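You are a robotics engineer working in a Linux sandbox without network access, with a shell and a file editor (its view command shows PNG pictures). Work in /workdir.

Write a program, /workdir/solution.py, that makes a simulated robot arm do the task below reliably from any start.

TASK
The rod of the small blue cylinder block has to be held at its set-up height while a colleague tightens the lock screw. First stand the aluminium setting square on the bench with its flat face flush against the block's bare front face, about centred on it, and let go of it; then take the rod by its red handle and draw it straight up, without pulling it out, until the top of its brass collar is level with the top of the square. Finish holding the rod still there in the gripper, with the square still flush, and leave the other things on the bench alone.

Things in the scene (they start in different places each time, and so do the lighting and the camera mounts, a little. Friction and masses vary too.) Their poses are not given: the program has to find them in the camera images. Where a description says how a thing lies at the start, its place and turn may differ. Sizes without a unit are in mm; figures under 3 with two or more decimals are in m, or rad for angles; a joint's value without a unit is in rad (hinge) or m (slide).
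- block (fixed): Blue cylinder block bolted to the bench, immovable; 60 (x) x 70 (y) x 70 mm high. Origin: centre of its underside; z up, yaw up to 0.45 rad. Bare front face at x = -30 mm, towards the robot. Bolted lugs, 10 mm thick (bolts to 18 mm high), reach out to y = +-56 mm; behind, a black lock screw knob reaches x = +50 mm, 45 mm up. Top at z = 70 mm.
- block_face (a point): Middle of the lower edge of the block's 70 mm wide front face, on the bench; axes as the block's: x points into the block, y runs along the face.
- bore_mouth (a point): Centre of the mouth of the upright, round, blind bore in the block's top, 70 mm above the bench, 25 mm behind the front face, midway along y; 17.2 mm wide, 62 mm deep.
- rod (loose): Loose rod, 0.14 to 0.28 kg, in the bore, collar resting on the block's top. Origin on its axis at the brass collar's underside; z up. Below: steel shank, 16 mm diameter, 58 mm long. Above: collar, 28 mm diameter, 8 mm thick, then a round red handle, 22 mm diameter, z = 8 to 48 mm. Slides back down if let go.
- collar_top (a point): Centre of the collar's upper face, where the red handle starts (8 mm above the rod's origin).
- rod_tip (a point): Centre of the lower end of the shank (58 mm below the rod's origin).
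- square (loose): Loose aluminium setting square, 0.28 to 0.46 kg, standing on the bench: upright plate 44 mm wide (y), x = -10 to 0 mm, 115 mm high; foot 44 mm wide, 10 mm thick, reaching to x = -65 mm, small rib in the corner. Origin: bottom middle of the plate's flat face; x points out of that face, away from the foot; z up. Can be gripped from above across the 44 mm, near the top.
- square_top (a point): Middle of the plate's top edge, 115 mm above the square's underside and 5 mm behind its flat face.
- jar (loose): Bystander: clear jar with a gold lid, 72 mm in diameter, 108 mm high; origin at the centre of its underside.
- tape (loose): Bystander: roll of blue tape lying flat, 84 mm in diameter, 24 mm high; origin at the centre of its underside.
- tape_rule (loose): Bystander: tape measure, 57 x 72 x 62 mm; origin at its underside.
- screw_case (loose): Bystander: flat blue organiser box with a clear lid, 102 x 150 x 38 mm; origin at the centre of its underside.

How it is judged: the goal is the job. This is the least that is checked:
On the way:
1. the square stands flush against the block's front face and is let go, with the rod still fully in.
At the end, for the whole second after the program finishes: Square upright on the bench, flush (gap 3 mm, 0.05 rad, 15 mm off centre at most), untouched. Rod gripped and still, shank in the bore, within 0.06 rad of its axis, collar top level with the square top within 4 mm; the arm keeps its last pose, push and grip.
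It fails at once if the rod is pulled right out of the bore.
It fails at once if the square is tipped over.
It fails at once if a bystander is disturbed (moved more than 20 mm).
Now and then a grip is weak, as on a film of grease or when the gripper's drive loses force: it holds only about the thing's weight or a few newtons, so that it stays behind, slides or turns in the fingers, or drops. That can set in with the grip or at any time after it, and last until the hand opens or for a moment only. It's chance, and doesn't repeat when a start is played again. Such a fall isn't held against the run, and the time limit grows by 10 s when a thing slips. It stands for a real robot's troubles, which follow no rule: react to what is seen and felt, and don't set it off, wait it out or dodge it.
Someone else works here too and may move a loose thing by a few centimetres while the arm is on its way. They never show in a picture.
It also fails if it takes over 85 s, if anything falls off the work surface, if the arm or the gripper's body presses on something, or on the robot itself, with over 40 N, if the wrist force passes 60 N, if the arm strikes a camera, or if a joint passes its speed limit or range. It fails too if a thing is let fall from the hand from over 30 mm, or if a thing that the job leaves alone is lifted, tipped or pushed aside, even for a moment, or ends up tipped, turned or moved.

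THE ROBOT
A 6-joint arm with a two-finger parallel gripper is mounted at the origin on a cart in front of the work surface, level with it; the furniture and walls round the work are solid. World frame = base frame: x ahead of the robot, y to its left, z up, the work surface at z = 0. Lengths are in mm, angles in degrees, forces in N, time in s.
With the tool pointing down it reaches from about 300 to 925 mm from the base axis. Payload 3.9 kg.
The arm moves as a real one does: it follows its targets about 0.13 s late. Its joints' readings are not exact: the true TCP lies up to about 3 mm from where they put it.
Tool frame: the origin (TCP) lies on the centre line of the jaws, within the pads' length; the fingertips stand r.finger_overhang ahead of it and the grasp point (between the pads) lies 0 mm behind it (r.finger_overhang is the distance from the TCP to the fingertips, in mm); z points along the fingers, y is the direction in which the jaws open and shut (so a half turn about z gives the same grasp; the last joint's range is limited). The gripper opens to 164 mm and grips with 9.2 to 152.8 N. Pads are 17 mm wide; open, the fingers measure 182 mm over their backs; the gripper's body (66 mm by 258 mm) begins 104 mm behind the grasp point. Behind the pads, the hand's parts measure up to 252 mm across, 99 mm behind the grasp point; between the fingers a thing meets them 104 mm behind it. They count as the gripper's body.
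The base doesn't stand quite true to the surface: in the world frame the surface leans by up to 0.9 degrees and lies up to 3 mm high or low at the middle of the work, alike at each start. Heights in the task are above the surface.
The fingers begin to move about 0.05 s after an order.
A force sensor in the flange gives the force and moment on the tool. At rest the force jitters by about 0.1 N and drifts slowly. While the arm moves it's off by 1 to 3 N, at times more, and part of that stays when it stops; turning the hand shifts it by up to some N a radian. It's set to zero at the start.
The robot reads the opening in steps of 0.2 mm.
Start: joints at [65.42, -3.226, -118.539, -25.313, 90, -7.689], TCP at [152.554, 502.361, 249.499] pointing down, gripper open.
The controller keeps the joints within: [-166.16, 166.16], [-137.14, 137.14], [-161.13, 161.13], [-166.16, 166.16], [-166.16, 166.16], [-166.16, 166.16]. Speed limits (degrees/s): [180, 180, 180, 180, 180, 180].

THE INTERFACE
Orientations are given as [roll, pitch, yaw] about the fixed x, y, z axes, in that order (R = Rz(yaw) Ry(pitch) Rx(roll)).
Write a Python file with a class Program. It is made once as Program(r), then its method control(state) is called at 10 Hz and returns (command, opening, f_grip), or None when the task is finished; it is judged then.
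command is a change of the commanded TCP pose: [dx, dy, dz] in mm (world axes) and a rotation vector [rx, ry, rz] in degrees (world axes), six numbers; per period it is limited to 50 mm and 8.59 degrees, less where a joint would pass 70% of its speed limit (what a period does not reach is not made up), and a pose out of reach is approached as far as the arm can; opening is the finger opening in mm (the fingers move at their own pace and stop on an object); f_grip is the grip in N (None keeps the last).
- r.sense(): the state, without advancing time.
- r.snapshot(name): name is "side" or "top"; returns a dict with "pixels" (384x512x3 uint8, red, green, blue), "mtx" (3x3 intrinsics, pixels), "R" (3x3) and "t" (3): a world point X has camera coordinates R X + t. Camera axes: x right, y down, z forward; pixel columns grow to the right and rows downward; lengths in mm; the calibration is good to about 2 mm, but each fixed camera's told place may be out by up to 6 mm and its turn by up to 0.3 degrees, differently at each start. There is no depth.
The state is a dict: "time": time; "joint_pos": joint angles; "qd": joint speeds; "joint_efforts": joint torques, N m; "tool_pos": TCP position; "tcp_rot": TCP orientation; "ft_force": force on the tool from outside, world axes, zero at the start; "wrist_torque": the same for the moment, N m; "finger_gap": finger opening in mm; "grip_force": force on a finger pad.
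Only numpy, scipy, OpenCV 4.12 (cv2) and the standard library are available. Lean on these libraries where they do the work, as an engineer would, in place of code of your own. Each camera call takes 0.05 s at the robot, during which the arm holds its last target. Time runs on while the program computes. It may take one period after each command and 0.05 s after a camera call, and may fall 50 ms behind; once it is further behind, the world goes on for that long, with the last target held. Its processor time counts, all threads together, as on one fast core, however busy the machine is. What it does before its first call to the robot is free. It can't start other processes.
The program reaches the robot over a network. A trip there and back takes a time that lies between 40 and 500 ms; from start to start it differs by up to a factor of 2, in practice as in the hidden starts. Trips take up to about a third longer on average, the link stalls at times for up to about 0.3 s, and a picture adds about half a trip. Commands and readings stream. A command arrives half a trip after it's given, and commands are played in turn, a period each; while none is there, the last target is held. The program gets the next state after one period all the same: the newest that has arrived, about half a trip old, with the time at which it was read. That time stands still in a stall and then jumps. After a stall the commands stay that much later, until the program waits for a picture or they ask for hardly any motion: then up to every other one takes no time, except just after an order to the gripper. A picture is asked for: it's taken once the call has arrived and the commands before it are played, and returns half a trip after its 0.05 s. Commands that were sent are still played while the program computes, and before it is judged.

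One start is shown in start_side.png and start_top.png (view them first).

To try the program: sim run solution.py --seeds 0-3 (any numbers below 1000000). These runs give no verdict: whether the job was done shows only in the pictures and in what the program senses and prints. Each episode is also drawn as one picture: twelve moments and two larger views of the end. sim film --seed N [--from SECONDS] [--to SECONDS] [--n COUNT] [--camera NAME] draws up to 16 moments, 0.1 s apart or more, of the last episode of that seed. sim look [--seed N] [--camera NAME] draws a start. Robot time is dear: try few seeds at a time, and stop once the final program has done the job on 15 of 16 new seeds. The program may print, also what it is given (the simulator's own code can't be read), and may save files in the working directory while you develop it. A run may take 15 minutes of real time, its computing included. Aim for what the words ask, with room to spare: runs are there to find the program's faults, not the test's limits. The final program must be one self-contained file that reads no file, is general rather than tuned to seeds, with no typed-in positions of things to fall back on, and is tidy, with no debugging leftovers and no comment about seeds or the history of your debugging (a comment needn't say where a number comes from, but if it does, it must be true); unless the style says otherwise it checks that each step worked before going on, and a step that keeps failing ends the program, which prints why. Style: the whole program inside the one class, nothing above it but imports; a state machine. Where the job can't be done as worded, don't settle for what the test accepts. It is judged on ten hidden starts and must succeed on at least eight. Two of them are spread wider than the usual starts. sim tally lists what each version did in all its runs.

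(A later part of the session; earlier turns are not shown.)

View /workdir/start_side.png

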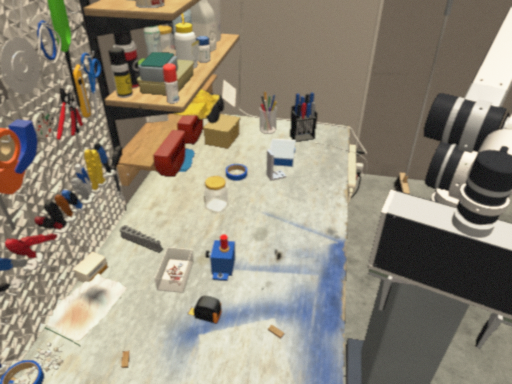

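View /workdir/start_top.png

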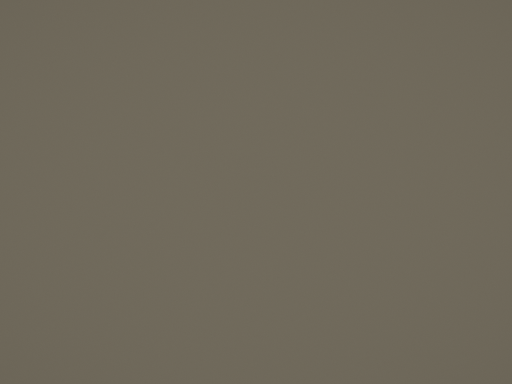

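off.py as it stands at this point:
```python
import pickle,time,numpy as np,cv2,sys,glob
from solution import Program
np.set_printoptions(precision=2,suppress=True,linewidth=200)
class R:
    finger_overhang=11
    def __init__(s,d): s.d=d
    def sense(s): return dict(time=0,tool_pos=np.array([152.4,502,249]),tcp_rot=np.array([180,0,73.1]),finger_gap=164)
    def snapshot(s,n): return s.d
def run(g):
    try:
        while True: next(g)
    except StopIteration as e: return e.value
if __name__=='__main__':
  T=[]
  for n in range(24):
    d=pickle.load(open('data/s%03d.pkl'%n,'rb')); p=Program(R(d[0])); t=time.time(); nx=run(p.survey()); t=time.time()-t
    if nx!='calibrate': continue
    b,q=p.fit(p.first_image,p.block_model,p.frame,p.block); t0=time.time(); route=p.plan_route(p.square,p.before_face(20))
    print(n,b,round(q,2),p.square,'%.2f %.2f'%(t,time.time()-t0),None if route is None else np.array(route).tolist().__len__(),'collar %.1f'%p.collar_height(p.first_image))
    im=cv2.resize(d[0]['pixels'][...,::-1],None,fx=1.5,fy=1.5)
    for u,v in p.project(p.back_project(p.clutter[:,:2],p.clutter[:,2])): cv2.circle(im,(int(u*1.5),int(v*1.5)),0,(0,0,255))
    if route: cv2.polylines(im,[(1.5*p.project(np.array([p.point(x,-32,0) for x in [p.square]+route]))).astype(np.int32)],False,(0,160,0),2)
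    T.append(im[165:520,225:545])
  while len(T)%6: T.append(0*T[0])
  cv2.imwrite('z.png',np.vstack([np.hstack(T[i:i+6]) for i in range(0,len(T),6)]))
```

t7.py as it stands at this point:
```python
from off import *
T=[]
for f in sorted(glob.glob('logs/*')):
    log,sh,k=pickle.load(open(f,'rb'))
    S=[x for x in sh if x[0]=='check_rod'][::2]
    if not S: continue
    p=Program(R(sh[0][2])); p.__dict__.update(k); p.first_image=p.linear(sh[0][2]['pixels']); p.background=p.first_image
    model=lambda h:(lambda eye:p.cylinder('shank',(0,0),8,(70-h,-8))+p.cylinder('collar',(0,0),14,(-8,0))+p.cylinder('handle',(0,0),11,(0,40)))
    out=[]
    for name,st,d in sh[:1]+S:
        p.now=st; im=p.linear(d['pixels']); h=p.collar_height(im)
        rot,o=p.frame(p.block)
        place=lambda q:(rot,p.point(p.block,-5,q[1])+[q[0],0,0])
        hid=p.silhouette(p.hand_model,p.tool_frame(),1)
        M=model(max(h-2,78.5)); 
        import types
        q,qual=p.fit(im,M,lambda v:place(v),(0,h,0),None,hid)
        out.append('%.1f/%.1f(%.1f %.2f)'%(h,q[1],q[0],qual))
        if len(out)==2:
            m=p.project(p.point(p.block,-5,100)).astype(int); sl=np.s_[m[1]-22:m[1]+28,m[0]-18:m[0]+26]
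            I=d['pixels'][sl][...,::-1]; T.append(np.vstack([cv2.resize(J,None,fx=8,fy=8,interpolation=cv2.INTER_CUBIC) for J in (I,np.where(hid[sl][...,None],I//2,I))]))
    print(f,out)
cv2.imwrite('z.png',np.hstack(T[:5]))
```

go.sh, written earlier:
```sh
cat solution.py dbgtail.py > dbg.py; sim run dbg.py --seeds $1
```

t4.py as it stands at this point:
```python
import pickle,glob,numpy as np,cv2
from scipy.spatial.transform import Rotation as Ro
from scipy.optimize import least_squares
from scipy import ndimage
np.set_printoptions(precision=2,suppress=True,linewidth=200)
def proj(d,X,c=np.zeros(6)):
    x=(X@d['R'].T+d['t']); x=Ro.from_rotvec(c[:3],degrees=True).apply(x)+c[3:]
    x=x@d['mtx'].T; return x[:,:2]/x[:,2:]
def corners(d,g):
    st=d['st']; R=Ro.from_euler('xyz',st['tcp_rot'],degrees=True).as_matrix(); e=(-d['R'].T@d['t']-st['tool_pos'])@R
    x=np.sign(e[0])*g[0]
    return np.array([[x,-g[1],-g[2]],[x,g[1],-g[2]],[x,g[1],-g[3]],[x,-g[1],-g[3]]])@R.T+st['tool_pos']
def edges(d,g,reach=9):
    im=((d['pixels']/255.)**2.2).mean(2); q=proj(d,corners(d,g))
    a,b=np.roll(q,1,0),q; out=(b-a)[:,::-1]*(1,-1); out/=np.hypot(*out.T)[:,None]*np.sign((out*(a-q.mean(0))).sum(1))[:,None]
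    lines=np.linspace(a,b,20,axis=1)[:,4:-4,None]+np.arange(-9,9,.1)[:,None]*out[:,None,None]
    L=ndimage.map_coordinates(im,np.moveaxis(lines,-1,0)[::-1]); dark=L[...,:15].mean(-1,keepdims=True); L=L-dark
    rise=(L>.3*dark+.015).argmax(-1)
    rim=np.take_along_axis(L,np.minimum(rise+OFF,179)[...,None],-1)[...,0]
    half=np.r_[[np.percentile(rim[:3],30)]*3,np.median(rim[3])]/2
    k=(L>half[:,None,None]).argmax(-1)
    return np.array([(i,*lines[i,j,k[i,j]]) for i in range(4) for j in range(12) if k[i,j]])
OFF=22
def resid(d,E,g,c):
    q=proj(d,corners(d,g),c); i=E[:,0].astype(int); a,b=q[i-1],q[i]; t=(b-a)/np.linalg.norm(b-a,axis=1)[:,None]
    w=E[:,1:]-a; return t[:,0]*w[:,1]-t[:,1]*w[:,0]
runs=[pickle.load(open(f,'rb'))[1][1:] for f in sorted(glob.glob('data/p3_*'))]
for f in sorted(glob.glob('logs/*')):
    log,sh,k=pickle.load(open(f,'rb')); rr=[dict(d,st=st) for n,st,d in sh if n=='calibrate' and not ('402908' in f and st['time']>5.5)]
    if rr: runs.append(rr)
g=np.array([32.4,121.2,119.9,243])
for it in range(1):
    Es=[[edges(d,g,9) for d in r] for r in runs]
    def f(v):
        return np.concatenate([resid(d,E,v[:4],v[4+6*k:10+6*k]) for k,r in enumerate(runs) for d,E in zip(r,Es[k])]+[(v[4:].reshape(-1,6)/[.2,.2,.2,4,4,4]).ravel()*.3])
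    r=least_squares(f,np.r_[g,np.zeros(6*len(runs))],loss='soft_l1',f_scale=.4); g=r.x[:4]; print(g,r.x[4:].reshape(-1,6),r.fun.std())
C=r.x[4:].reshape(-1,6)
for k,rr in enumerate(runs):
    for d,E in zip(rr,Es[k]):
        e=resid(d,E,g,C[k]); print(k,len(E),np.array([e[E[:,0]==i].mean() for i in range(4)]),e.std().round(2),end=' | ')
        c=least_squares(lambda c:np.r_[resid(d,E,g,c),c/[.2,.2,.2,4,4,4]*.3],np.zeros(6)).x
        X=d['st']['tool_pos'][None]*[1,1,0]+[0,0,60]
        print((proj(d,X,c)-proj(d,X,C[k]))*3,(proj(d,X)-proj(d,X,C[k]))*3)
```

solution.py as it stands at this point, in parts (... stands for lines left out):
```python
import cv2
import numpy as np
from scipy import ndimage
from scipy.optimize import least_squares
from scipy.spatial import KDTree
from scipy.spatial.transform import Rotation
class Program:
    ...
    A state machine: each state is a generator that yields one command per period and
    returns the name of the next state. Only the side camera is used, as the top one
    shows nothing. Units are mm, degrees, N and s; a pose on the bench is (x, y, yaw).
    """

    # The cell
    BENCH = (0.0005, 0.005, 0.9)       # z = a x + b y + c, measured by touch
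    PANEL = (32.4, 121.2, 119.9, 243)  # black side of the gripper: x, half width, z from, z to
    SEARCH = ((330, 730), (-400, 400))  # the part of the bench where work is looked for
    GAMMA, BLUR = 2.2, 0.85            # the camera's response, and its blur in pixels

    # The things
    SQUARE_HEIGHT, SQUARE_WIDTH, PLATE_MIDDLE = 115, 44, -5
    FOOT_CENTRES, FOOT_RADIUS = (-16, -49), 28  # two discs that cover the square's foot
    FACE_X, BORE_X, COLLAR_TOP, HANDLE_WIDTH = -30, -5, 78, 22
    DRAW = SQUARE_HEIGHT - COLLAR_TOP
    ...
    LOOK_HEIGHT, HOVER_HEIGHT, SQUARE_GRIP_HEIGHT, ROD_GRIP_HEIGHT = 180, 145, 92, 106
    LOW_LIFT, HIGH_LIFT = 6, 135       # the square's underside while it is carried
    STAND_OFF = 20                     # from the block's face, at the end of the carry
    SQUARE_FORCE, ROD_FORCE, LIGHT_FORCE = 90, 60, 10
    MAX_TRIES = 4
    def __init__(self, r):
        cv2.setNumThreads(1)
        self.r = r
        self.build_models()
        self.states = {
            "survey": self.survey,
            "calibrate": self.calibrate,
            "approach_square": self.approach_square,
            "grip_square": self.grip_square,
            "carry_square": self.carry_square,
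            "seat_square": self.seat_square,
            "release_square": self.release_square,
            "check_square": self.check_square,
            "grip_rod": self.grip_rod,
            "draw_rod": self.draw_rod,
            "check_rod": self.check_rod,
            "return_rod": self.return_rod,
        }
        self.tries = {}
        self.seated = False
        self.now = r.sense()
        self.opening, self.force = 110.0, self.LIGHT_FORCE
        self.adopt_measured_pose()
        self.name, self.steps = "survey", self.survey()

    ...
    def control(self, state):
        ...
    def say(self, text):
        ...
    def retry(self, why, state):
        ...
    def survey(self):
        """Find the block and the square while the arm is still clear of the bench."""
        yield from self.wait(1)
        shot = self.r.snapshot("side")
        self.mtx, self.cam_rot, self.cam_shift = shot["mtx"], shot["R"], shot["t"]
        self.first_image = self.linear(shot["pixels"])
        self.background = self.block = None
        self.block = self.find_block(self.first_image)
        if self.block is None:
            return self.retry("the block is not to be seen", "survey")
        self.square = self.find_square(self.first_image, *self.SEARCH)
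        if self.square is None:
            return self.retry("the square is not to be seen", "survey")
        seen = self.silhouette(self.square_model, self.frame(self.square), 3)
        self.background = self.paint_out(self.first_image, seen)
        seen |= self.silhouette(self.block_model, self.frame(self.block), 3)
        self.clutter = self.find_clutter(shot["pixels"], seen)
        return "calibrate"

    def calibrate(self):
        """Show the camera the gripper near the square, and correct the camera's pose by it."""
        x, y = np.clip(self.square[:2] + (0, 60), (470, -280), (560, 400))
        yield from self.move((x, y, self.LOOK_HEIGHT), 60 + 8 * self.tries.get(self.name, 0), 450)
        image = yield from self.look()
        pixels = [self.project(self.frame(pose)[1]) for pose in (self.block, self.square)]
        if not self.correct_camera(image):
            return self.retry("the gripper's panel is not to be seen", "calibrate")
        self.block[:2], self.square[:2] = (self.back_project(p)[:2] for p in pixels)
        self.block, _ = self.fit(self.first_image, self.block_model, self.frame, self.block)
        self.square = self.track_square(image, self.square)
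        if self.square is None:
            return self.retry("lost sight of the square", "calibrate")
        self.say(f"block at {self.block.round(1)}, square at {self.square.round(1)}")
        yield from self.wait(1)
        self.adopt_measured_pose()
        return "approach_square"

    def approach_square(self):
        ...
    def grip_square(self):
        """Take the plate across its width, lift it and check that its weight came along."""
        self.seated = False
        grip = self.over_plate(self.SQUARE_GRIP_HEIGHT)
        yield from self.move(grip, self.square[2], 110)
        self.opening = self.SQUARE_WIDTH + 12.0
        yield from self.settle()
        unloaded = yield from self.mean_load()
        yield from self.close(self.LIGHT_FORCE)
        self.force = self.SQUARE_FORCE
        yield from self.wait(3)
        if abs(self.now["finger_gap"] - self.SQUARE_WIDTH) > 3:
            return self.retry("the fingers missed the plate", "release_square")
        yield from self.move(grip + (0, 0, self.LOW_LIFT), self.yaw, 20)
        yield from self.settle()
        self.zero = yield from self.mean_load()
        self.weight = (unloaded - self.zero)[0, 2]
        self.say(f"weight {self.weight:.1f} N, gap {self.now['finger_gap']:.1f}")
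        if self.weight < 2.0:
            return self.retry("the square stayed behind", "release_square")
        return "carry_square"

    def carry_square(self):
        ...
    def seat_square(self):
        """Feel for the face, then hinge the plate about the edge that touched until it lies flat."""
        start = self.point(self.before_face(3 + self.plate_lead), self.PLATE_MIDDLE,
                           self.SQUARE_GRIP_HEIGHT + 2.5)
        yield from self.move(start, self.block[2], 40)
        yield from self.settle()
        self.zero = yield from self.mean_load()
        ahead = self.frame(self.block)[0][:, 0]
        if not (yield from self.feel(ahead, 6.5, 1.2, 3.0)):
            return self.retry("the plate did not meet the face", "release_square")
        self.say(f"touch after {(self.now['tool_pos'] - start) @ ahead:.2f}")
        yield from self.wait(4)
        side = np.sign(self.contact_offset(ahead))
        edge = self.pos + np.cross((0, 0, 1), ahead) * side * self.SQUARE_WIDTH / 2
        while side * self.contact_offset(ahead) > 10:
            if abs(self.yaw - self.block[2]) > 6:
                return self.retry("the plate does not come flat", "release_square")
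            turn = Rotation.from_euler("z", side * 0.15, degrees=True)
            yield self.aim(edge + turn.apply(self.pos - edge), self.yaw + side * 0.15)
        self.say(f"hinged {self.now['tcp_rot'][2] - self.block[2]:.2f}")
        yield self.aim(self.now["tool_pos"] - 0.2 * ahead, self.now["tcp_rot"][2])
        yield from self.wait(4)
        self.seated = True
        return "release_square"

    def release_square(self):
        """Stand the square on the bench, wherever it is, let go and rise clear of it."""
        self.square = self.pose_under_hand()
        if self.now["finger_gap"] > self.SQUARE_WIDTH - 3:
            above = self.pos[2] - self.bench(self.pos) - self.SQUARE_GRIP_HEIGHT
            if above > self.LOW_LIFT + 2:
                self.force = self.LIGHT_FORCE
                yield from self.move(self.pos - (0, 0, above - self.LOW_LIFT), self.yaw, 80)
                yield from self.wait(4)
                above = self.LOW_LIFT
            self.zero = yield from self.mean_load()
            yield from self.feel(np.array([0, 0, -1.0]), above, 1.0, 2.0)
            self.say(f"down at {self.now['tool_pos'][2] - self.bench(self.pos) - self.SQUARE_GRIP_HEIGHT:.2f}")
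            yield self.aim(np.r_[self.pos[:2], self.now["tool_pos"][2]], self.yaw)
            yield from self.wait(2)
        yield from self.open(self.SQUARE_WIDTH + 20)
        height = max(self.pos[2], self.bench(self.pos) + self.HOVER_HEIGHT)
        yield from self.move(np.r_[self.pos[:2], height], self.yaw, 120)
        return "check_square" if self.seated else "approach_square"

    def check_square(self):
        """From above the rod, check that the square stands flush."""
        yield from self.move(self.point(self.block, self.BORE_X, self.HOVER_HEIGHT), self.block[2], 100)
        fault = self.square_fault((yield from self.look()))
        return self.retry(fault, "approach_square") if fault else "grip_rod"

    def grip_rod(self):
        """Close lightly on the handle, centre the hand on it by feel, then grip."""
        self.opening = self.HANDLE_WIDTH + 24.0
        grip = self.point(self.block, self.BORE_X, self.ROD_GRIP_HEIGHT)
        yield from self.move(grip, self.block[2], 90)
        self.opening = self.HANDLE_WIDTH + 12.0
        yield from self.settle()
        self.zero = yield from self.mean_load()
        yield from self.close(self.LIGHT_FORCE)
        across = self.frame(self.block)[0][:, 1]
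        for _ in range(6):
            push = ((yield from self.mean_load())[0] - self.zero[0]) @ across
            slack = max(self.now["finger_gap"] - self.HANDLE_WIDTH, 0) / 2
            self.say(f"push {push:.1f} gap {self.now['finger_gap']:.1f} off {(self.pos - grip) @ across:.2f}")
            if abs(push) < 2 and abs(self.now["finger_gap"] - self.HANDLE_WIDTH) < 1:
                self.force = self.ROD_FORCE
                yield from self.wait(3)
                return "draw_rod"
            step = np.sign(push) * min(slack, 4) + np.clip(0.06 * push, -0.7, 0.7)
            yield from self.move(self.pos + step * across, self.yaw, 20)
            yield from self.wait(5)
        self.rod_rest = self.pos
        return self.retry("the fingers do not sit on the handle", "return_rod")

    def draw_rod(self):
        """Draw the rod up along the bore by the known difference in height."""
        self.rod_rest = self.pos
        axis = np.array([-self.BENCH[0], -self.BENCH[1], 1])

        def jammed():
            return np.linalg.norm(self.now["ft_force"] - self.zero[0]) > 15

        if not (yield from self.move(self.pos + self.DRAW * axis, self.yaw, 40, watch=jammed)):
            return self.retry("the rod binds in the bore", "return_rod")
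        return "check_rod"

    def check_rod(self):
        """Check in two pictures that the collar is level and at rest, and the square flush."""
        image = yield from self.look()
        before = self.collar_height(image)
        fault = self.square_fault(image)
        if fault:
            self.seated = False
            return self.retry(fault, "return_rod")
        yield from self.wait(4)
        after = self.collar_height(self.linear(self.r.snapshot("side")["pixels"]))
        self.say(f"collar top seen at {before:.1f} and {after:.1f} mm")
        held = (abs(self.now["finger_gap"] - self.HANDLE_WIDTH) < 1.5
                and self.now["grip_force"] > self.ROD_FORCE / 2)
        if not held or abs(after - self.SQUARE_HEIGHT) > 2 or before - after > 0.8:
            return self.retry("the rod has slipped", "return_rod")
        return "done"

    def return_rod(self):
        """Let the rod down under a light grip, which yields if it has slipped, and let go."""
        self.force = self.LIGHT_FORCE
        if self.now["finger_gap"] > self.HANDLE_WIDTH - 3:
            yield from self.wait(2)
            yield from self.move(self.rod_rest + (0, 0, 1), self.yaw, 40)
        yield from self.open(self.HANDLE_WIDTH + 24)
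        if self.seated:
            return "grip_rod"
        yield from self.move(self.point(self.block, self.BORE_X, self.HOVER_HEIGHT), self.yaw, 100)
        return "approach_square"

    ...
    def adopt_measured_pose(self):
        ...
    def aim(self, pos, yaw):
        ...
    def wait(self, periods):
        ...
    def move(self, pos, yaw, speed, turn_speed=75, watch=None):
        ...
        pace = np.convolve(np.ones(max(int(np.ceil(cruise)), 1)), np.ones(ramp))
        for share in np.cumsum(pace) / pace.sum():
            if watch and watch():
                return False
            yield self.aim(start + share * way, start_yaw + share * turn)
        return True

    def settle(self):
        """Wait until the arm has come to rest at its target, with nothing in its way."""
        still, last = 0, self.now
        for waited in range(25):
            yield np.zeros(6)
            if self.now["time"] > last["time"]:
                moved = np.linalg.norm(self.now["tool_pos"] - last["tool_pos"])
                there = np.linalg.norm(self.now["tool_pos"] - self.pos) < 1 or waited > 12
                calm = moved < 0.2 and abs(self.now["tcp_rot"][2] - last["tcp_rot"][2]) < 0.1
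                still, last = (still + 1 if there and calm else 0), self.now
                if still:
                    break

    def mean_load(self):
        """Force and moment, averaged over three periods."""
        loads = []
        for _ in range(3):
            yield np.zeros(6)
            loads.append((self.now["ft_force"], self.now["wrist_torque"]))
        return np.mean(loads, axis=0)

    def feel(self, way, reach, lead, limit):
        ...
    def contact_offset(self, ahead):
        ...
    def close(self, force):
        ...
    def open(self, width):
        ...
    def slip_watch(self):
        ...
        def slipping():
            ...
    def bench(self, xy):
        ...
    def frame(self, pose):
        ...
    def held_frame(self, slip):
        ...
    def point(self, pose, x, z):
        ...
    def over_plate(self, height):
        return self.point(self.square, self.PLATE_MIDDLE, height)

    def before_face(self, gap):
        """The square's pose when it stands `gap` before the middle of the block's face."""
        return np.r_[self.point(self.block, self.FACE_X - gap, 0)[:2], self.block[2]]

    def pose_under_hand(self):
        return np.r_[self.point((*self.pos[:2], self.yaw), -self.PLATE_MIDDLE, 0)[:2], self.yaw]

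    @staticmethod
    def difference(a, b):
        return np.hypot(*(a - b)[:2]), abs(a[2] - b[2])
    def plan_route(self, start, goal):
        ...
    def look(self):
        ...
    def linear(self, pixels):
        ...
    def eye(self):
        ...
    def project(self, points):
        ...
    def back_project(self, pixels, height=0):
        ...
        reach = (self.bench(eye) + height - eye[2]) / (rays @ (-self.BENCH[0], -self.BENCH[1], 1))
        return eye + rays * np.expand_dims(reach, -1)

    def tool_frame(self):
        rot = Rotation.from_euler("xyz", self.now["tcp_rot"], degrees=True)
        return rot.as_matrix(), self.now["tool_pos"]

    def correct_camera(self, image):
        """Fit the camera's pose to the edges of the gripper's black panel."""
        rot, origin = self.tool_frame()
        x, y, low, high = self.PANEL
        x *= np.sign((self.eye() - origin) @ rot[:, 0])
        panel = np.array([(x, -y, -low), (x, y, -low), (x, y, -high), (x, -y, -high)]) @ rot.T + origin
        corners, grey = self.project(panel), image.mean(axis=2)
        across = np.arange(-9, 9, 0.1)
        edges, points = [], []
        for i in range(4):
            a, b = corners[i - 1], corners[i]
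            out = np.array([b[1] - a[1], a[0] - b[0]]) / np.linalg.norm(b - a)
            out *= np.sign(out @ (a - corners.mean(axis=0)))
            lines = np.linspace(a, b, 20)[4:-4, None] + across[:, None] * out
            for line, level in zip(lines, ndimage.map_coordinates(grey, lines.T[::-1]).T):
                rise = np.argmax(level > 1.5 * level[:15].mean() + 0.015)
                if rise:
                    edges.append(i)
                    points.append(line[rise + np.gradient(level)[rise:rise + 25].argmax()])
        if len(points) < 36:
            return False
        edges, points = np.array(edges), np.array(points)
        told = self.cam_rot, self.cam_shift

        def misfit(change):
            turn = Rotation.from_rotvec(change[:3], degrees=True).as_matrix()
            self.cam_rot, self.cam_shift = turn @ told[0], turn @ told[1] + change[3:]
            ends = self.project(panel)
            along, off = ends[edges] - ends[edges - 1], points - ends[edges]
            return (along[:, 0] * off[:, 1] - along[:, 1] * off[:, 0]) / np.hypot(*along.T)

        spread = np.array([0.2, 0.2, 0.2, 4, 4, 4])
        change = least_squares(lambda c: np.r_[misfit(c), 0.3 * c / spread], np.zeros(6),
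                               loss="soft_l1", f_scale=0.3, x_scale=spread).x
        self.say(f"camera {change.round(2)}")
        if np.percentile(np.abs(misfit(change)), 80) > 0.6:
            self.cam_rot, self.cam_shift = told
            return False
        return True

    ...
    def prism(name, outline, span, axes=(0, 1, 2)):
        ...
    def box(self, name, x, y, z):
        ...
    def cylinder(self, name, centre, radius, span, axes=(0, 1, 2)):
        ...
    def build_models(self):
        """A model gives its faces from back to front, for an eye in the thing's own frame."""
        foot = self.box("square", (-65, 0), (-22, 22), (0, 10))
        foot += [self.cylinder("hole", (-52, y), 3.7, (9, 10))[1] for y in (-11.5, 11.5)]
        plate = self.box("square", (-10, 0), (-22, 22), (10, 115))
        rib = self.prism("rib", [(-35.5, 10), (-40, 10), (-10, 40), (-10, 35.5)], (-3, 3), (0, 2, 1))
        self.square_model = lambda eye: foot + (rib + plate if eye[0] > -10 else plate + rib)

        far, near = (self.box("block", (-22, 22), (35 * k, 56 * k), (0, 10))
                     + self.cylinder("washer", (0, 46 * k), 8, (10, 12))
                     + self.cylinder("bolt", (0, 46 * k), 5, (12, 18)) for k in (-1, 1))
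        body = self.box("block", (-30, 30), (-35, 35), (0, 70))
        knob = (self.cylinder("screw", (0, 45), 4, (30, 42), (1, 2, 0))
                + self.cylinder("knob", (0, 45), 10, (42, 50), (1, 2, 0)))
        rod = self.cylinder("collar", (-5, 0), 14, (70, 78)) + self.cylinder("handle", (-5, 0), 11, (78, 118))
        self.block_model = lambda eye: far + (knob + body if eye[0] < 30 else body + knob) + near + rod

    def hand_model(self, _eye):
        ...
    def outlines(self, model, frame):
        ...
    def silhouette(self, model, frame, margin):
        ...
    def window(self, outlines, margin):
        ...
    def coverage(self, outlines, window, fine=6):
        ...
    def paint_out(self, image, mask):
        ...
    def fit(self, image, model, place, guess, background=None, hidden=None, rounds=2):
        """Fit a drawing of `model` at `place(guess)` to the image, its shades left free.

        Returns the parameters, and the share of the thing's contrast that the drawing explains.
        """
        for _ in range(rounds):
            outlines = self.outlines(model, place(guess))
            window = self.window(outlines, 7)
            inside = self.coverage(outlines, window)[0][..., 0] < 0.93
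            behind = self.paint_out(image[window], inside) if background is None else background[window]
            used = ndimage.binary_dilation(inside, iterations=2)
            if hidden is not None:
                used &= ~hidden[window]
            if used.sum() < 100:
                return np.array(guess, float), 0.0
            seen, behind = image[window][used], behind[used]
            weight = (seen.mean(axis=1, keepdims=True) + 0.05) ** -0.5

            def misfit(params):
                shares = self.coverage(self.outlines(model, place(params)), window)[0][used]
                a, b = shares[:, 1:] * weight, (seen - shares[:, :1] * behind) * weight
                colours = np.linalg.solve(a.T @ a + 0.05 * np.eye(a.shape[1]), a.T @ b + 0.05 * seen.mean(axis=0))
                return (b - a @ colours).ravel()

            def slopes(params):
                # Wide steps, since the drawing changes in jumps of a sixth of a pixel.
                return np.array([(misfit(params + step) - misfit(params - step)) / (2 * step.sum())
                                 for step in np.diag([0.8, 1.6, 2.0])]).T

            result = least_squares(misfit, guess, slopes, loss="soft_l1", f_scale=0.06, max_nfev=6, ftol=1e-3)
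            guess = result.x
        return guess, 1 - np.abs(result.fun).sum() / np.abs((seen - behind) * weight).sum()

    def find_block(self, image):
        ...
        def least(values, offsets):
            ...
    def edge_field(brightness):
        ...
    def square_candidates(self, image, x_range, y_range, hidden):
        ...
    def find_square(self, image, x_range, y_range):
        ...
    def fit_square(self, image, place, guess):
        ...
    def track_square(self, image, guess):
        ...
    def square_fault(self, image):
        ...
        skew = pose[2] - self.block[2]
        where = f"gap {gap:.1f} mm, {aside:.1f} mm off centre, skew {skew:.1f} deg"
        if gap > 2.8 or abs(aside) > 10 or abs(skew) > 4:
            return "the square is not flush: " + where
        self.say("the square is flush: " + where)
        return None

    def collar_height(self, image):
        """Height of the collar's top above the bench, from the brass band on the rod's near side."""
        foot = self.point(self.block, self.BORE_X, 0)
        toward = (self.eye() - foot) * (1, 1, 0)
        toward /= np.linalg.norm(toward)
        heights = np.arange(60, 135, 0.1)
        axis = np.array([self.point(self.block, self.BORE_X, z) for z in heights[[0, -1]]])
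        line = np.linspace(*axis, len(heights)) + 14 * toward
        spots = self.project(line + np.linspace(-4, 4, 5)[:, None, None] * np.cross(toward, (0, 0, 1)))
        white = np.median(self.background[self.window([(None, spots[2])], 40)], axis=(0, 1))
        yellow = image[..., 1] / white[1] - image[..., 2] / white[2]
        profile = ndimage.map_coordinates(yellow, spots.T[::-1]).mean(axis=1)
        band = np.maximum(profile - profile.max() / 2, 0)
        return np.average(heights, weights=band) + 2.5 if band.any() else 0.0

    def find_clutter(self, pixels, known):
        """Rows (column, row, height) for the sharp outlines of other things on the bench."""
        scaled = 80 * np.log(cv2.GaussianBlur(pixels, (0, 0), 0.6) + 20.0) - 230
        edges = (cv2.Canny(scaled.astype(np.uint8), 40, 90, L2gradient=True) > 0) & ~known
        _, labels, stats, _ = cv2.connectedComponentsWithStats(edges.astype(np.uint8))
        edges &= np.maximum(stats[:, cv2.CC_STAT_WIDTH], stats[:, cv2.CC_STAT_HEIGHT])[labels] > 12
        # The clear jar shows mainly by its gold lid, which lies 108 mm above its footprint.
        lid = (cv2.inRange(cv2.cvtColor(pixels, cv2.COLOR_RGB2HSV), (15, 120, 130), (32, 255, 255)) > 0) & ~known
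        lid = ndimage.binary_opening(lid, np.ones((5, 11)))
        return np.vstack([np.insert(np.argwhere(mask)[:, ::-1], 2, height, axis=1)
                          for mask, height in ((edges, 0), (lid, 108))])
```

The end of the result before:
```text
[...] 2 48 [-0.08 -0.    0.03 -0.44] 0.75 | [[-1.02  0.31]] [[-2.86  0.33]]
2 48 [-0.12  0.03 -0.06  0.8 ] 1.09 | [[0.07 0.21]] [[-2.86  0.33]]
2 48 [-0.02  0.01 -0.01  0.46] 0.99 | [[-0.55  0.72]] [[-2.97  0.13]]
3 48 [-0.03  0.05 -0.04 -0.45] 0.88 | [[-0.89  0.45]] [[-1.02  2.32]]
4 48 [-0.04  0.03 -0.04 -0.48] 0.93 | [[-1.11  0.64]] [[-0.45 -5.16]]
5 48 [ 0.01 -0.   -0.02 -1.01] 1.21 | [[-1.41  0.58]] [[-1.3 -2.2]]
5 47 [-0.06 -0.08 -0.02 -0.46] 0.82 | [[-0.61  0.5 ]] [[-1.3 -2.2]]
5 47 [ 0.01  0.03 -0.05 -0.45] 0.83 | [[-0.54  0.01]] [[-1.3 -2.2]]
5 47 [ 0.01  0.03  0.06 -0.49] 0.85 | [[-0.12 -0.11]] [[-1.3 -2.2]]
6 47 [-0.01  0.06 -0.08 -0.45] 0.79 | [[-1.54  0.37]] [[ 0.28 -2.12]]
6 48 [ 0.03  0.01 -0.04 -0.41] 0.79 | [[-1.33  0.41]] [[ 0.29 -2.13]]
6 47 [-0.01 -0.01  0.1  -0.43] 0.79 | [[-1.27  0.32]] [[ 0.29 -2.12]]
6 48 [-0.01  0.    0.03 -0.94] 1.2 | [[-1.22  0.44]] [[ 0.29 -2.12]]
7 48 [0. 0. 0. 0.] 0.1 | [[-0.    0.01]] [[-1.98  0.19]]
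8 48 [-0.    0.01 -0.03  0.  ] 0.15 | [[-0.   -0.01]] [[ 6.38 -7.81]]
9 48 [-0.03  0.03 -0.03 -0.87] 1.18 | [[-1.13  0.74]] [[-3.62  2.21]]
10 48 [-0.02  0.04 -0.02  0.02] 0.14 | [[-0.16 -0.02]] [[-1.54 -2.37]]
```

```bash
cd /workdir; sed -i 's/    half=np.r_.*/    rim[:3]=np.percentile(rim[:3],30)/; s/L>half\[:,None,None\]/L>rim[...,None]\/2/' t4.py; python3 t4.py | cut -c1-70 | awk 'NR<12 || NR%3==0'
python3 - <<'E'
t=open('solution.py').read()
def rep(a,b):
    global t
    assert a in t,a
    t=t.replace(a,b)
a=t.index("    def correct_camera"); b=t.index("        told = self.cam_rot")
t=t[:a]+'''    def panel_edges(self, image, corners):
        """Points on the black panel's edges near the expected `corners`; a row per edge, top last."""
        starts = np.roll(corners, 1, axis=0)
        out = (corners - starts)[:, ::-1] * (1, -1)
        out /= (np.hypot(*out.T) * np.sign((out * (corners - corners.mean(axis=0))).sum(axis=1)))[:, None]
        across = np.arange(-9, 9, 0.1)[:, None] * out[:, None, None]
        lines = np.linspace(starts, corners, 20, axis=1)[:, 4:-4, None] + across
        level = ndimage.map_coordinates(image.mean(axis=2), np.moveaxis(lines, -1, 0)[::-1])
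        black = level[..., :15].mean(axis=-1, keepdims=True)
        rise = (level > 1.3 * black + 0.015).argmax(axis=-1, keepdims=True)
        rim = np.take_along_axis(level, np.minimum(rise + 22, level.shape[-1] - 1), axis=-1) - black
        # Three sides have a thin rim, all of one tone, into which a bright background bleeds.
        rim[:3] = np.percentile(rim[:3], 30)
        edge = (level > black + rim / 2).argmax(axis=-1, keepdims=True)
        return np.take_along_axis(lines, edge[..., None], axis=2)[:, :, 0]

    def correct_camera(self, image):
        """Fit the camera's pose to the edges of the gripper's black panel."""
        rot, origin = self.tool_frame()
        x, y, low, high = self.PANEL
        panel = np.array([(x, -y, -low), (x, y, -low), (x, y, -high), (x, -y, -high)]) @ rot.T + origin
        points = self.panel_edges(image, self.project(panel))
'''+t[b:]
rep("""            ends = self.project(panel)
            along, off = ends[edges] - ends[edges - 1], points - ends[edges]
            return (along[:, 0] * off[:, 1] - along[:, 1] * off[:, 0]) / np.hypot(*along.T)
""","""            ends = self.project(panel)[:, None]
            (du, dv), (u, v) = (ends - np.roll(ends, 1, axis=0)).T, (points - ends).T
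            return ((du * v - dv * u) / np.hypot(du, dv)).ravel()
""")
rep("PANEL = (32.4, 121.2, 119.9, 243)","PANEL = (32.7, 120.8, 119.3, 241.9)")
rep("60 + 8 * self.tries.get(self.name, 0)","80 + 8 * self.tries.get(self.name, 0)")
rep("""        if np.percentile(np.abs(misfit(change)), 80) > 0.6:""","""        if np.percentile(np.abs(misfit(change)), 85) > 0.5 or np.abs(change / spread).max() > 5:""")
rep("""        if not self.correct_camera(image):
            return self.retry("the gripper's panel is not to be seen", "calibrate")""","""        if not self.correct_camera(image):
            return self.retry("the gripper's panel is not seen clearly", "calibrate")""")
a=t.index("    def settle"); b=t.index("    def mean_load")
t=t[:a]+'''    def settle(self):
        """Wait until the arm has all but reached its target."""
        for _ in range(20):
            yield np.zeros(6)
            if (np.linalg.norm(self.now["tool_pos"] - self.pos) < 1.2
                    and abs(self.now["tcp_rot"][2] - self.yaw) < 0.3):
                break

'''+t[b:]
rep("""        yield from self.settle()
        return self.linear(self.r.snapshot("side")["pixels"])
""","""        \"\"\"A picture with the arm at rest, and the state that goes with it.\"\"\"
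        yield from self.settle()
        pixels = self.r.snapshot("side")["pixels"]
        yield from self.wait(1)
        return self.linear(pixels)
""")
rep("""        yield from self.wait(1)
        self.adopt_measured_pose()
""","")
rep("""        pixels = [self.project(self.frame(pose)""","""        self.adopt_measured_pose()
        pixels = [self.project(self.frame(pose)""")
# rod
a=t.index("    def check_square"); b=t.index("    def draw_rod")
t=t[:a]+'''    def check_square(self):
        """From above the rod, check that the square stands flush."""
        self.opening = self.HANDLE_WIDTH + 18.0
        yield from self.move(self.point(self.block, self.BORE_X, self.HOVER_HEIGHT), self.rod_yaw(), 100)
        fault = self.square_fault((yield from self.look()))
        return self.retry(fault, "approach_square") if fault else "grip_rod"

    def grip_rod(self):
        """Close lightly on the handle, centre the hand on it by feel, then grip."""
        yield from self.move(self.point(self.block, self.BORE_X, self.ROD_GRIP_HEIGHT), self.yaw, 90)
        yield from self.settle()
        self.zero = yield from self.mean_load()
        yield from self.close(self.LIGHT_FORCE)
        across = self.rot.apply((0, 1, 0))
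        self.rod_rest = self.pos
        for allowed in (2.5, 4, 4, 6):
            push = ((yield from self.mean_load()) - self.zero)[0] @ across
            slack = (self.now["finger_gap"] - self.HANDLE_WIDTH) / 2
            self.say(f"push {-push:.1f} gap {self.now['finger_gap']:.1f} off {(self.rod_rest - self.now['tool_pos']) @ across:.2f}")
            if slack < -1:
                break
            if abs(push) < allowed and slack < 0.4:
                self.force = self.ROD_FORCE
                yield from self.wait(3)
                return "draw_rod"
            # Give way as far as the arm is bent aside, and by the play of the fingers and the bore.
            step = (self.now["tool_pos"] - self.pos) @ across + np.sign(push) * (np.clip(slack, 0, 4) + 0.5)
            yield from self.move(self.pos + step * across, self.yaw, 20)
            yield from self.wait(4)
        return self.retry("the fingers do not sit on the handle", "return_rod")

'''+t[b:]
rep("""        yield from self.open(self.HANDLE_WIDTH + 24)""","""        yield from self.open(self.HANDLE_WIDTH + 18)""")
rep("""    def pose_under_hand""","""    def rod_yaw(self):
        \"\"\"Jaws along the face, turned a little where the hand would hide the collar from the camera.\"\"\"
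        view = self.eye() - self.frame(self.block)[1]
        turned = self.block[2] - np.degrees(np.arctan2(-view[0], view[1]))
        return self.block[2] + np.copysign(np.clip(25 - abs(turned), 0, 18), turned)

    def pose_under_hand""")
rep("""        after = self.collar_height(self.linear(self.r.snapshot("side")["pixels"]))""","""        after = self.collar_height((yield from self.look()))""")
rep("        yield from self.wait(4)\n        after","        yield from self.wait(2)\n        after")
a=t.index("    def collar_height"); b=t.index("    def find_clutter")
t=t[:a]+'''    def collar_height(self, image):
        """Height of the collar's top above the bench: found by its colour, refined by a fit."""
        rot, _ = self.frame(self.block)
        axis = np.linspace(*(self.point(self.block, self.BORE_X, z) for z in (60, 135)), 76)
        toward = (self.eye() - axis[0]) * (1, 1, 0)
        spots = self.project(axis + 14 * toward / np.linalg.norm(toward))
        white = np.median(self.background[self.window([(None, spots)], 40)], axis=(0, 1))
        yellow = image[..., 1] / white[1] - image[..., 2] / white[2]
        rough = 60 + ndimage.map_coordinates(yellow, spots.T[::-1]).argmax()
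        if rough < self.COLLAR_TOP + 15:
            return rough

        def place(params):
            return rot, self.point(self.block, self.BORE_X, params[1]) + (params[0], 0, 0)

        around = self.silhouette(self.rod_model[1], place((0, rough)), 3)
        hidden = self.silhouette(self.hand_model, self.tool_frame(), 1) | ~around
        (_, height), quality = self.fit(image, self.rod_model[0], place, (0, rough), hidden=hidden)
        self.say(f"rough {rough} q {quality:.2f}")
        return height

'''+t[b:]
rep("""        self.block_model = lambda""","""        collar = self.cylinder("collar", (0, 0), 14, (-8, 0))
        drawn = (self.cylinder("shank", (0, 0), 8, (-45, -8)) + collar + self.cylinder("handle", (0, 0), 11, (0, 40)))
        self.rod_model = (lambda eye: drawn), (lambda eye: collar)
        self.block_model = lambda""")
rep("np.diag([0.8, 1.6, 2.0])","np.diag([0.8, 1.6, 2.0][:len(params)])")
rep("used.sum() < 100","used.sum() < 25")
open('solution.py','w').write(t)
E
cat > t7.py <<'E'
from off import *
for f in sorted(glob.glob('logs/*')):
    log,sh,k=pickle.load(open(f,'rb'))
    S=[x for x in sh if x[0]=='check_rod']
    if not S: continue
    p=Program(R(sh[0][2])); p.__dict__.update(k); p.first_image=p.linear(sh[0][2]['pixels']); p.background=p.first_image; p.say=lambda t:print(t,end='; ')
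    out=[]
    for name,st,d in sh[:1]+S[:4]:
        p.now=st; out.append(p.collar_height(p.linear(d['pixels'])))
    print(f,np.array(out))
E
python3 t7.py
```

```text
[ 32.77 120.84 119.74 242.06] [[-0.07 -0.18 -0.25 -4.38 -3.92  0.36]
 [-0.26  0.05 -0.25 -2.12  1.67 -3.97]
 [-0.01  0.26 -0.16 -2.96 -0.14  2.35]
 [ 0.13 -0.02 -0.15  1.03  0.2  -3.19]
 [-0.06 -0.1  -0.29  1.63  3.03 -4.27]
 [-0.04 -0.04 -0.07  2.19  1.4  -5.56]
 [-0.08 -0.02 -0.56  0.63  1.02  4.67]
 [-0.02  0.07 -0.12 -0.03 -0.44  0.5 ]
 [-0.23 -0.14 -0.13 -3.6   3.4   1.12]
 [ 0.06  0.04 -0.28  3.18 -0.81 -1.34]
 [-0.06 -0.02 -0.32  1.02  1.08 -1.03]] 0.12375100659700881
0 48 [ 0.02 -0.11 -0.02 -0.06] 0.1 | [[-0.41  0.17]] [[7.67 3.28]]
0 48 [ 0.    0.01  0.03 -0.07] 0.1 | [[-0.4  -0.25]] [[7.79 2.62]]
1 48 [ 0.06 -0.04 -0.08 -0.02] 0.13 | [[-0.93 -0.19]] [[ 0.08 -8.47]]
1 48 [-0.08  0.02 -0.07 -0.03] 0.11 | [[-0.22 -0.17]] [[ 0.48 -6.55]]
2 48 [ 0.06 -0.02 -0.01  0.01] 0.09 | [[-0.87  0.01]] [[-2.9   0.64]]
2 48 [-0.09  0.02  0.03  0.01] 0.11 | [[-0.35  0.06]] [[-2.85  0.34]]
3 48 [-0.03  0.04 -0.04  0.03] 0.13 | [[-0.03 -0.07]] [[-1.01  2.35]]
5 48 [-0.06 -0.07 -0.02 -0.02] 0.09 | [[-0.1   0.25]] [[-1.36 -2.09]]
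6 48 [-0.    0.07 -0.08  0.01] 0.13 | [[-0.97  0.21]] [[ 0.05 -1.98]]
6 48 [-0.02  0.01  0.02  0.03] 0.12 | [[-0.8   0.22]] [[ 0.05 -1.98]]
9 48 [-0.03  0.05 -0.04  0.06] 0.13 | [[-0.09  0.01]] [[-3.77  2.33]]
rough 114 q 0.82; rough 114 q 0.80; rough 114 q 0.81; rough 114 q 0.82; logs/374848.pkl [ 79.   114.58 114.21 115.39 114.76]
rough 116 q 0.90; rough 116 q 0.91; rough 116 q 0.90; rough 116 q 0.90; logs/376609.pkl [ 78.   114.62 114.56 114.65 114.54]
rough 114 q 0.87; rough 114 q 0.88; logs/392820.pkl [ 78.   114.91 114.01]
rough 114 q 0.73; rough 114 q 0.73; logs/397897.pkl [ 77.   114.04 114.34]
rough 113 q 0.93; rough 113 q 0.93; logs/404773.pkl [ 79.   113.97 113.99]
```

```bash
cd /workdir; sed -i 's/before - after > 0.8/before - after > 1.3/' solution.py; mkdir old; mv logs/* old; sh go.sh 3-4 | grep -v cands;  sh go.sh 6-9 | grep -v cands
```

```text
seed 3: ran (51.39 s, 2.01 s of it while the program computed)
  peaks (forces smoothed over 0.04 s; joint_speed as a share of its limit): {'wrist_N': 15.4, 'joint_speed': 0.39}; upsets: ['square was moved 25 mm at 3.6 s']
  printed:
      5.0 s calibrate: camera [ 0.15 -0.01 -0.2   1.11  0.95 -4.54]
      5.0 s calibrate: track [-12.6  21.5  -0. ] q 0.88
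      5.0 s calibrate: block at [ 533.6 -230.3    3.5], square at [549.  100.6 -20.8]
    log 374848
      8.4 s approach_square: track [0. 0. 0.] q 0.89
     12.2 s grip_square: weight 3.8 N, gap 43.4
     13.5 s carry_square: the square is slipping
     14.8 s release_square: down at 5.14
     17.4 s approach_square: track [ 0.6 -0.4 -0.1] q 0.90
     21.1 s grip_square: weight 3.4 N, gap 43.4
     25.3 s carry_square: in hand -0.1 -1.5 0.2 q 0.73
     29.2 s seat_square: touch after 4.06
     30.2 s seat_square: hinged -0.27
     32.8 s release_square: down at 0.15
     36.1 s check_square: track [-0.2  0.2 -0.7] q 0.72
     36.1 s check_square: the square is flush: gap 0.2 mm, -0.2 mm off centre, skew -0.7 deg
     38.7 s grip_rod: push -0.2 gap 21.7 off 0.00
     41.4 s check_rod: rough 115 q 0.85
     41.4 s check_rod: track [-0.3  0.5 -0.4] q 0.71
     41.4 s check_rod: the square is flush: gap 0.3 mm, -0.5 mm off centre, skew -0.4 deg
     42.3 s check_rod: rough 114 q 0.84
     42.3 s check_rod: collar top seen at 115.3 and 113.9 mm
     42.3 s check_rod: the rod has slipped
     46.2 s grip_rod: push -0.0 gap 21.7 off 0.04
     48.9 s check_rod: rough 114 q 0.86
     48.9 s check_rod: track [-0.2  0.4 -0.4] q 0.72
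     48.9 s check_rod: the square is flush: gap 0.2 mm, -0.4 mm off centre, skew -0.4 deg
     49.8 s check_rod: rough 114 q 0.85
     49.8 s check_rod: collar top seen at 113.9 and 113.9 mm
     49.8 s done: done: the rod is held level with the square
    log 374848
seed 4: ran (45.09 s, 1.6 s of it while the program computed)
  peaks (forces smoothed over 0.04 s; joint_speed as a share of its limit): {'wrist_N': 21.31, 'joint_speed': 0.39}
  printed:
      5.5 s calibrate: camera [-0.03 -0.02 -0.37 -0.32  1.9   2.87]
      5.5 s calibrate: track [-0.4 -0.  -1.2] q 0.87
      5.5 s calibrate: block at [610.2  87.8 -22.8], square at [ 642.2 -164.7  -15.4]
    log 382786
      8.5 s approach_square: track [-0.1  0.  -0.1] q 0.86
     12.3 s grip_square: weight 1.5 N, gap 43.8
     12.3 s grip_square: the square stayed behind
     14.0 s release_square: down at 4.86
     16.9 s approach_square: track [ 0.5  1.4 -2.5] q 0.86
     20.6 s grip_square: weight 3.6 N, gap 43.2
     25.7 s carry_square: in hand 1.3 1.7 0.5 q 0.79
     28.8 s seat_square: touch after 2.20
     31.1 s seat_square: hinged -2.07
     33.4 s release_square: down at -0.08
     36.9 s check_square: track [-1.3  0.5  1. ] q 0.79
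     36.9 s check_square: the square is flush: gap 1.4 mm, 0.0 mm off centre, skew 1.0 deg
     39.7 s grip_rod: push 0.6 gap 21.7 off 0.15
     42.6 s check_rod: rough 117 q 0.91
     42.6 s check_rod: track [-1.1  0.5  0.8] q 0.76
     42.6 s check_rod: the square is flush: gap 1.2 mm, -0.0 mm off centre, skew 0.8 deg
     43.5 s check_rod: rough 117 q 0.92
     43.5 s check_rod: collar top seen at 114.4 and 114.4 mm
     43.5 s done: done: the rod is held level with the square
    log 382786
seed 3 drawn, picture: /workdir/pics/film_41_3.png
seed 4 drawn, picture: /workdir/pics/film_41_4.png
2 run
seed 6: ran (33.62 s, 1.26 s of it while the program computed)
  peaks (forces smoothed over 0.04 s; joint_speed as a share of its limit): {'wrist_N': 19.3, 'joint_speed': 0.35}
  printed:
      4.6 s calibrate: camera [-0.01  0.01 -0.08  1.22  2.09 -5.84]
      4.6 s calibrate: track [-0.1 -0.1 -0.4] q 0.80
      4.6 s calibrate: block at [523.1 232.2  -7.4], square at [ 569.5 -120.5    4.2]
    log 377874
      7.3 s approach_square: track [ 0.2  0.2 -0.2] q 0.79
     11.0 s grip_square: weight 3.7 N, gap 43.2
     16.6 s carry_square: in hand 2.0 0.7 -0.1 q 0.83
     19.6 s seat_square: touch after 3.19
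     20.9 s seat_square: hinged -0.46
     22.8 s release_square: down at 0.07
     26.2 s check_square: track [-1.   0.2  0.8] q 0.79
     26.2 s check_square: the square is flush: gap 1.0 mm, -0.1 mm off centre, skew 0.8 deg
     28.7 s grip_rod: push 0.4 gap 21.7 off -0.02
     31.3 s check_rod: rough 117 q 0.89
     31.3 s check_rod: track [-1.   0.2  0.8] q 0.77
     31.3 s check_rod: the square is flush: gap 1.0 mm, -0.1 mm off centre, skew 0.8 deg
     32.1 s check_rod: rough 117 q 0.88
     32.1 s check_rod: collar top seen at 115.6 and 116.0 mm
     32.1 s done: done: the rod is held level with the square
    log 377874
seed 7: ran (32.35 s, 1.42 s of it while the program computed)
  peaks (forces smoothed over 0.04 s; joint_speed as a share of its limit): {'wrist_N': 21.47, 'joint_speed': 0.35}
  printed:
      4.6 s calibrate: camera [-0.   -0.03 -0.38  0.97  3.88 -3.45]
      4.6 s calibrate: track [-0.2 -0.4 -1.4] q 0.82
      4.6 s calibrate: block at [587.7 -78.7 -14.9], square at [632.4 121.5   9.2]
    log 376609
      7.1 s approach_square: track [ 0.2 -0.3 -0.6] q 0.79
     10.8 s grip_square: weight 4.4 N, gap 43.2
     14.8 s carry_square: in hand -1.7 -2.0 -1.1 q 0.84
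     18.5 s seat_square: touch after 4.33
     19.6 s seat_square: hinged -0.36
     21.6 s release_square: down at -0.15
     24.8 s check_square: track [-0.7  3.1  0.8] q 0.78
     24.8 s check_square: the square is flush: gap 1.5 mm, -2.8 mm off centre, skew 0.8 deg
     27.3 s grip_rod: push -2.4 gap 21.7 off -0.32
     30.0 s check_rod: rough 114 q 0.90
     30.0 s check_rod: track [-0.8  3.3  1. ] q 0.73
     30.0 s check_rod: the square is flush: gap 1.6 mm, -3.0 mm off centre, skew 1.0 deg
     30.8 s check_rod: rough 113 q 0.90
     30.8 s check_rod: collar top seen at 114.0 and 114.0 mm
     30.8 s done: done: the rod is held level with the square
    log 376609
seed 8: ran (38.23 s, 1.57 s of it while the program computed)
  peaks (forces smoothed over 0.04 s; joint_speed as a share of its limit): {'wrist_N': 13.57, 'joint_speed': 0.38}; upsets: ['square was moved 16 mm at 4.3 s']
  printed:
      5.4 s calibrate: camera [ 0.1   0.1  -0.25  1.91 -0.41  0.03]
      5.4 s calibrate: track [-0. -0. -0.] q 0.12
      5.4 s calibrate: block at [447.9 318.5  13.8], square at [566.7 -89.9   8. ]
    log 402908
      8.6 s approach_square: track [ 0.  0. -0.] q 0.77
     12.6 s grip_square: weight 4.0 N, gap 43.2
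     18.6 s carry_square: in hand 0.9 2.3 -1.4 q 0.89
     23.1 s seat_square: touch after 4.94
     24.1 s seat_square: hinged -0.06
     26.1 s release_square: down at 0.48
     30.0 s check_square: track [ 0.5 -1.6  0.4] q 0.89
     30.0 s check_square: the square is flush: gap -0.1 mm, 1.6 mm off centre, skew 0.4 deg
     32.7 s grip_rod: push 1.4 gap 21.7 off 0.40
     35.6 s check_rod: rough 117 q 0.84
     35.6 s check_rod: track [ 0.5 -1.4  0.6] q 0.89
     35.6 s check_rod: the square is flush: gap -0.2 mm, 1.5 mm off centre, skew 0.6 deg
     36.5 s check_rod: rough 117 q 0.84
     36.5 s check_rod: collar top seen at 116.6 and 116.6 mm
     36.5 s done: done: the rod is held level with the square
    log 402908
seed 9: ran (37.49 s, 1.88 s of it while the program computed)
  peaks (forces smoothed over 0.04 s; joint_speed as a share of its limit): {'wrist_N': 16.44, 'joint_speed': 0.33}; upsets: ['square was moved 22 mm at 3.9 s']
  printed:
      4.8 s calibrate: camera [-0.06 -0.05 -0.42 -0.96  6.99  0.31]
      4.8 s calibrate: track [-18.7  -3.  -20.4] q 0.38
      4.8 s calibrate: block at [507.8 -35.2  13.6], square at [600.4  69.8  11.1]
    log 392962
      8.2 s approach_square: track [ 0.3 -0.2 -0.8] q 0.78
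     12.2 s grip_square: weight 5.4 N, gap 43.2
     17.8 s carry_square: in hand -0.0 -2.0 -0.2 q 0.84
     21.2 s seat_square: touch after 3.11
     22.7 s seat_square: hinged -0.94
     25.0 s release_square: down at 0.21
     28.4 s check_square: track [-1.1  3.5  0.9] q 0.77
     28.4 s check_square: the square is flush: gap 0.2 mm, -3.6 mm off centre, skew 0.9 deg
     31.1 s grip_rod: push -2.5 gap 21.7 off -0.44
     32.0 s grip_rod: push -1.7 gap 21.7 off -0.65
     34.9 s check_rod: rough 114 q 0.86
     34.9 s check_rod: track [-1.1  3.6  1. ] q 0.77
     34.9 s check_rod: the square is flush: gap 0.3 mm, -3.8 mm off centre, skew 1.0 deg
     35.9 s check_rod: rough 115 q 0.86
     35.9 s check_rod: collar top seen at 115.3 and 115.3 mm
     35.9 s done: done: the rod is held level with the square
    log 392962
seed 6 drawn, picture: /workdir/pics/film_45_6.png
seed 7 drawn, picture: /workdir/pics/film_45_7.png
seed 8 drawn, picture: /workdir/pics/film_45_8.png
seed 9 drawn, picture: /workdir/pics/film_45_9.png
4 run
```

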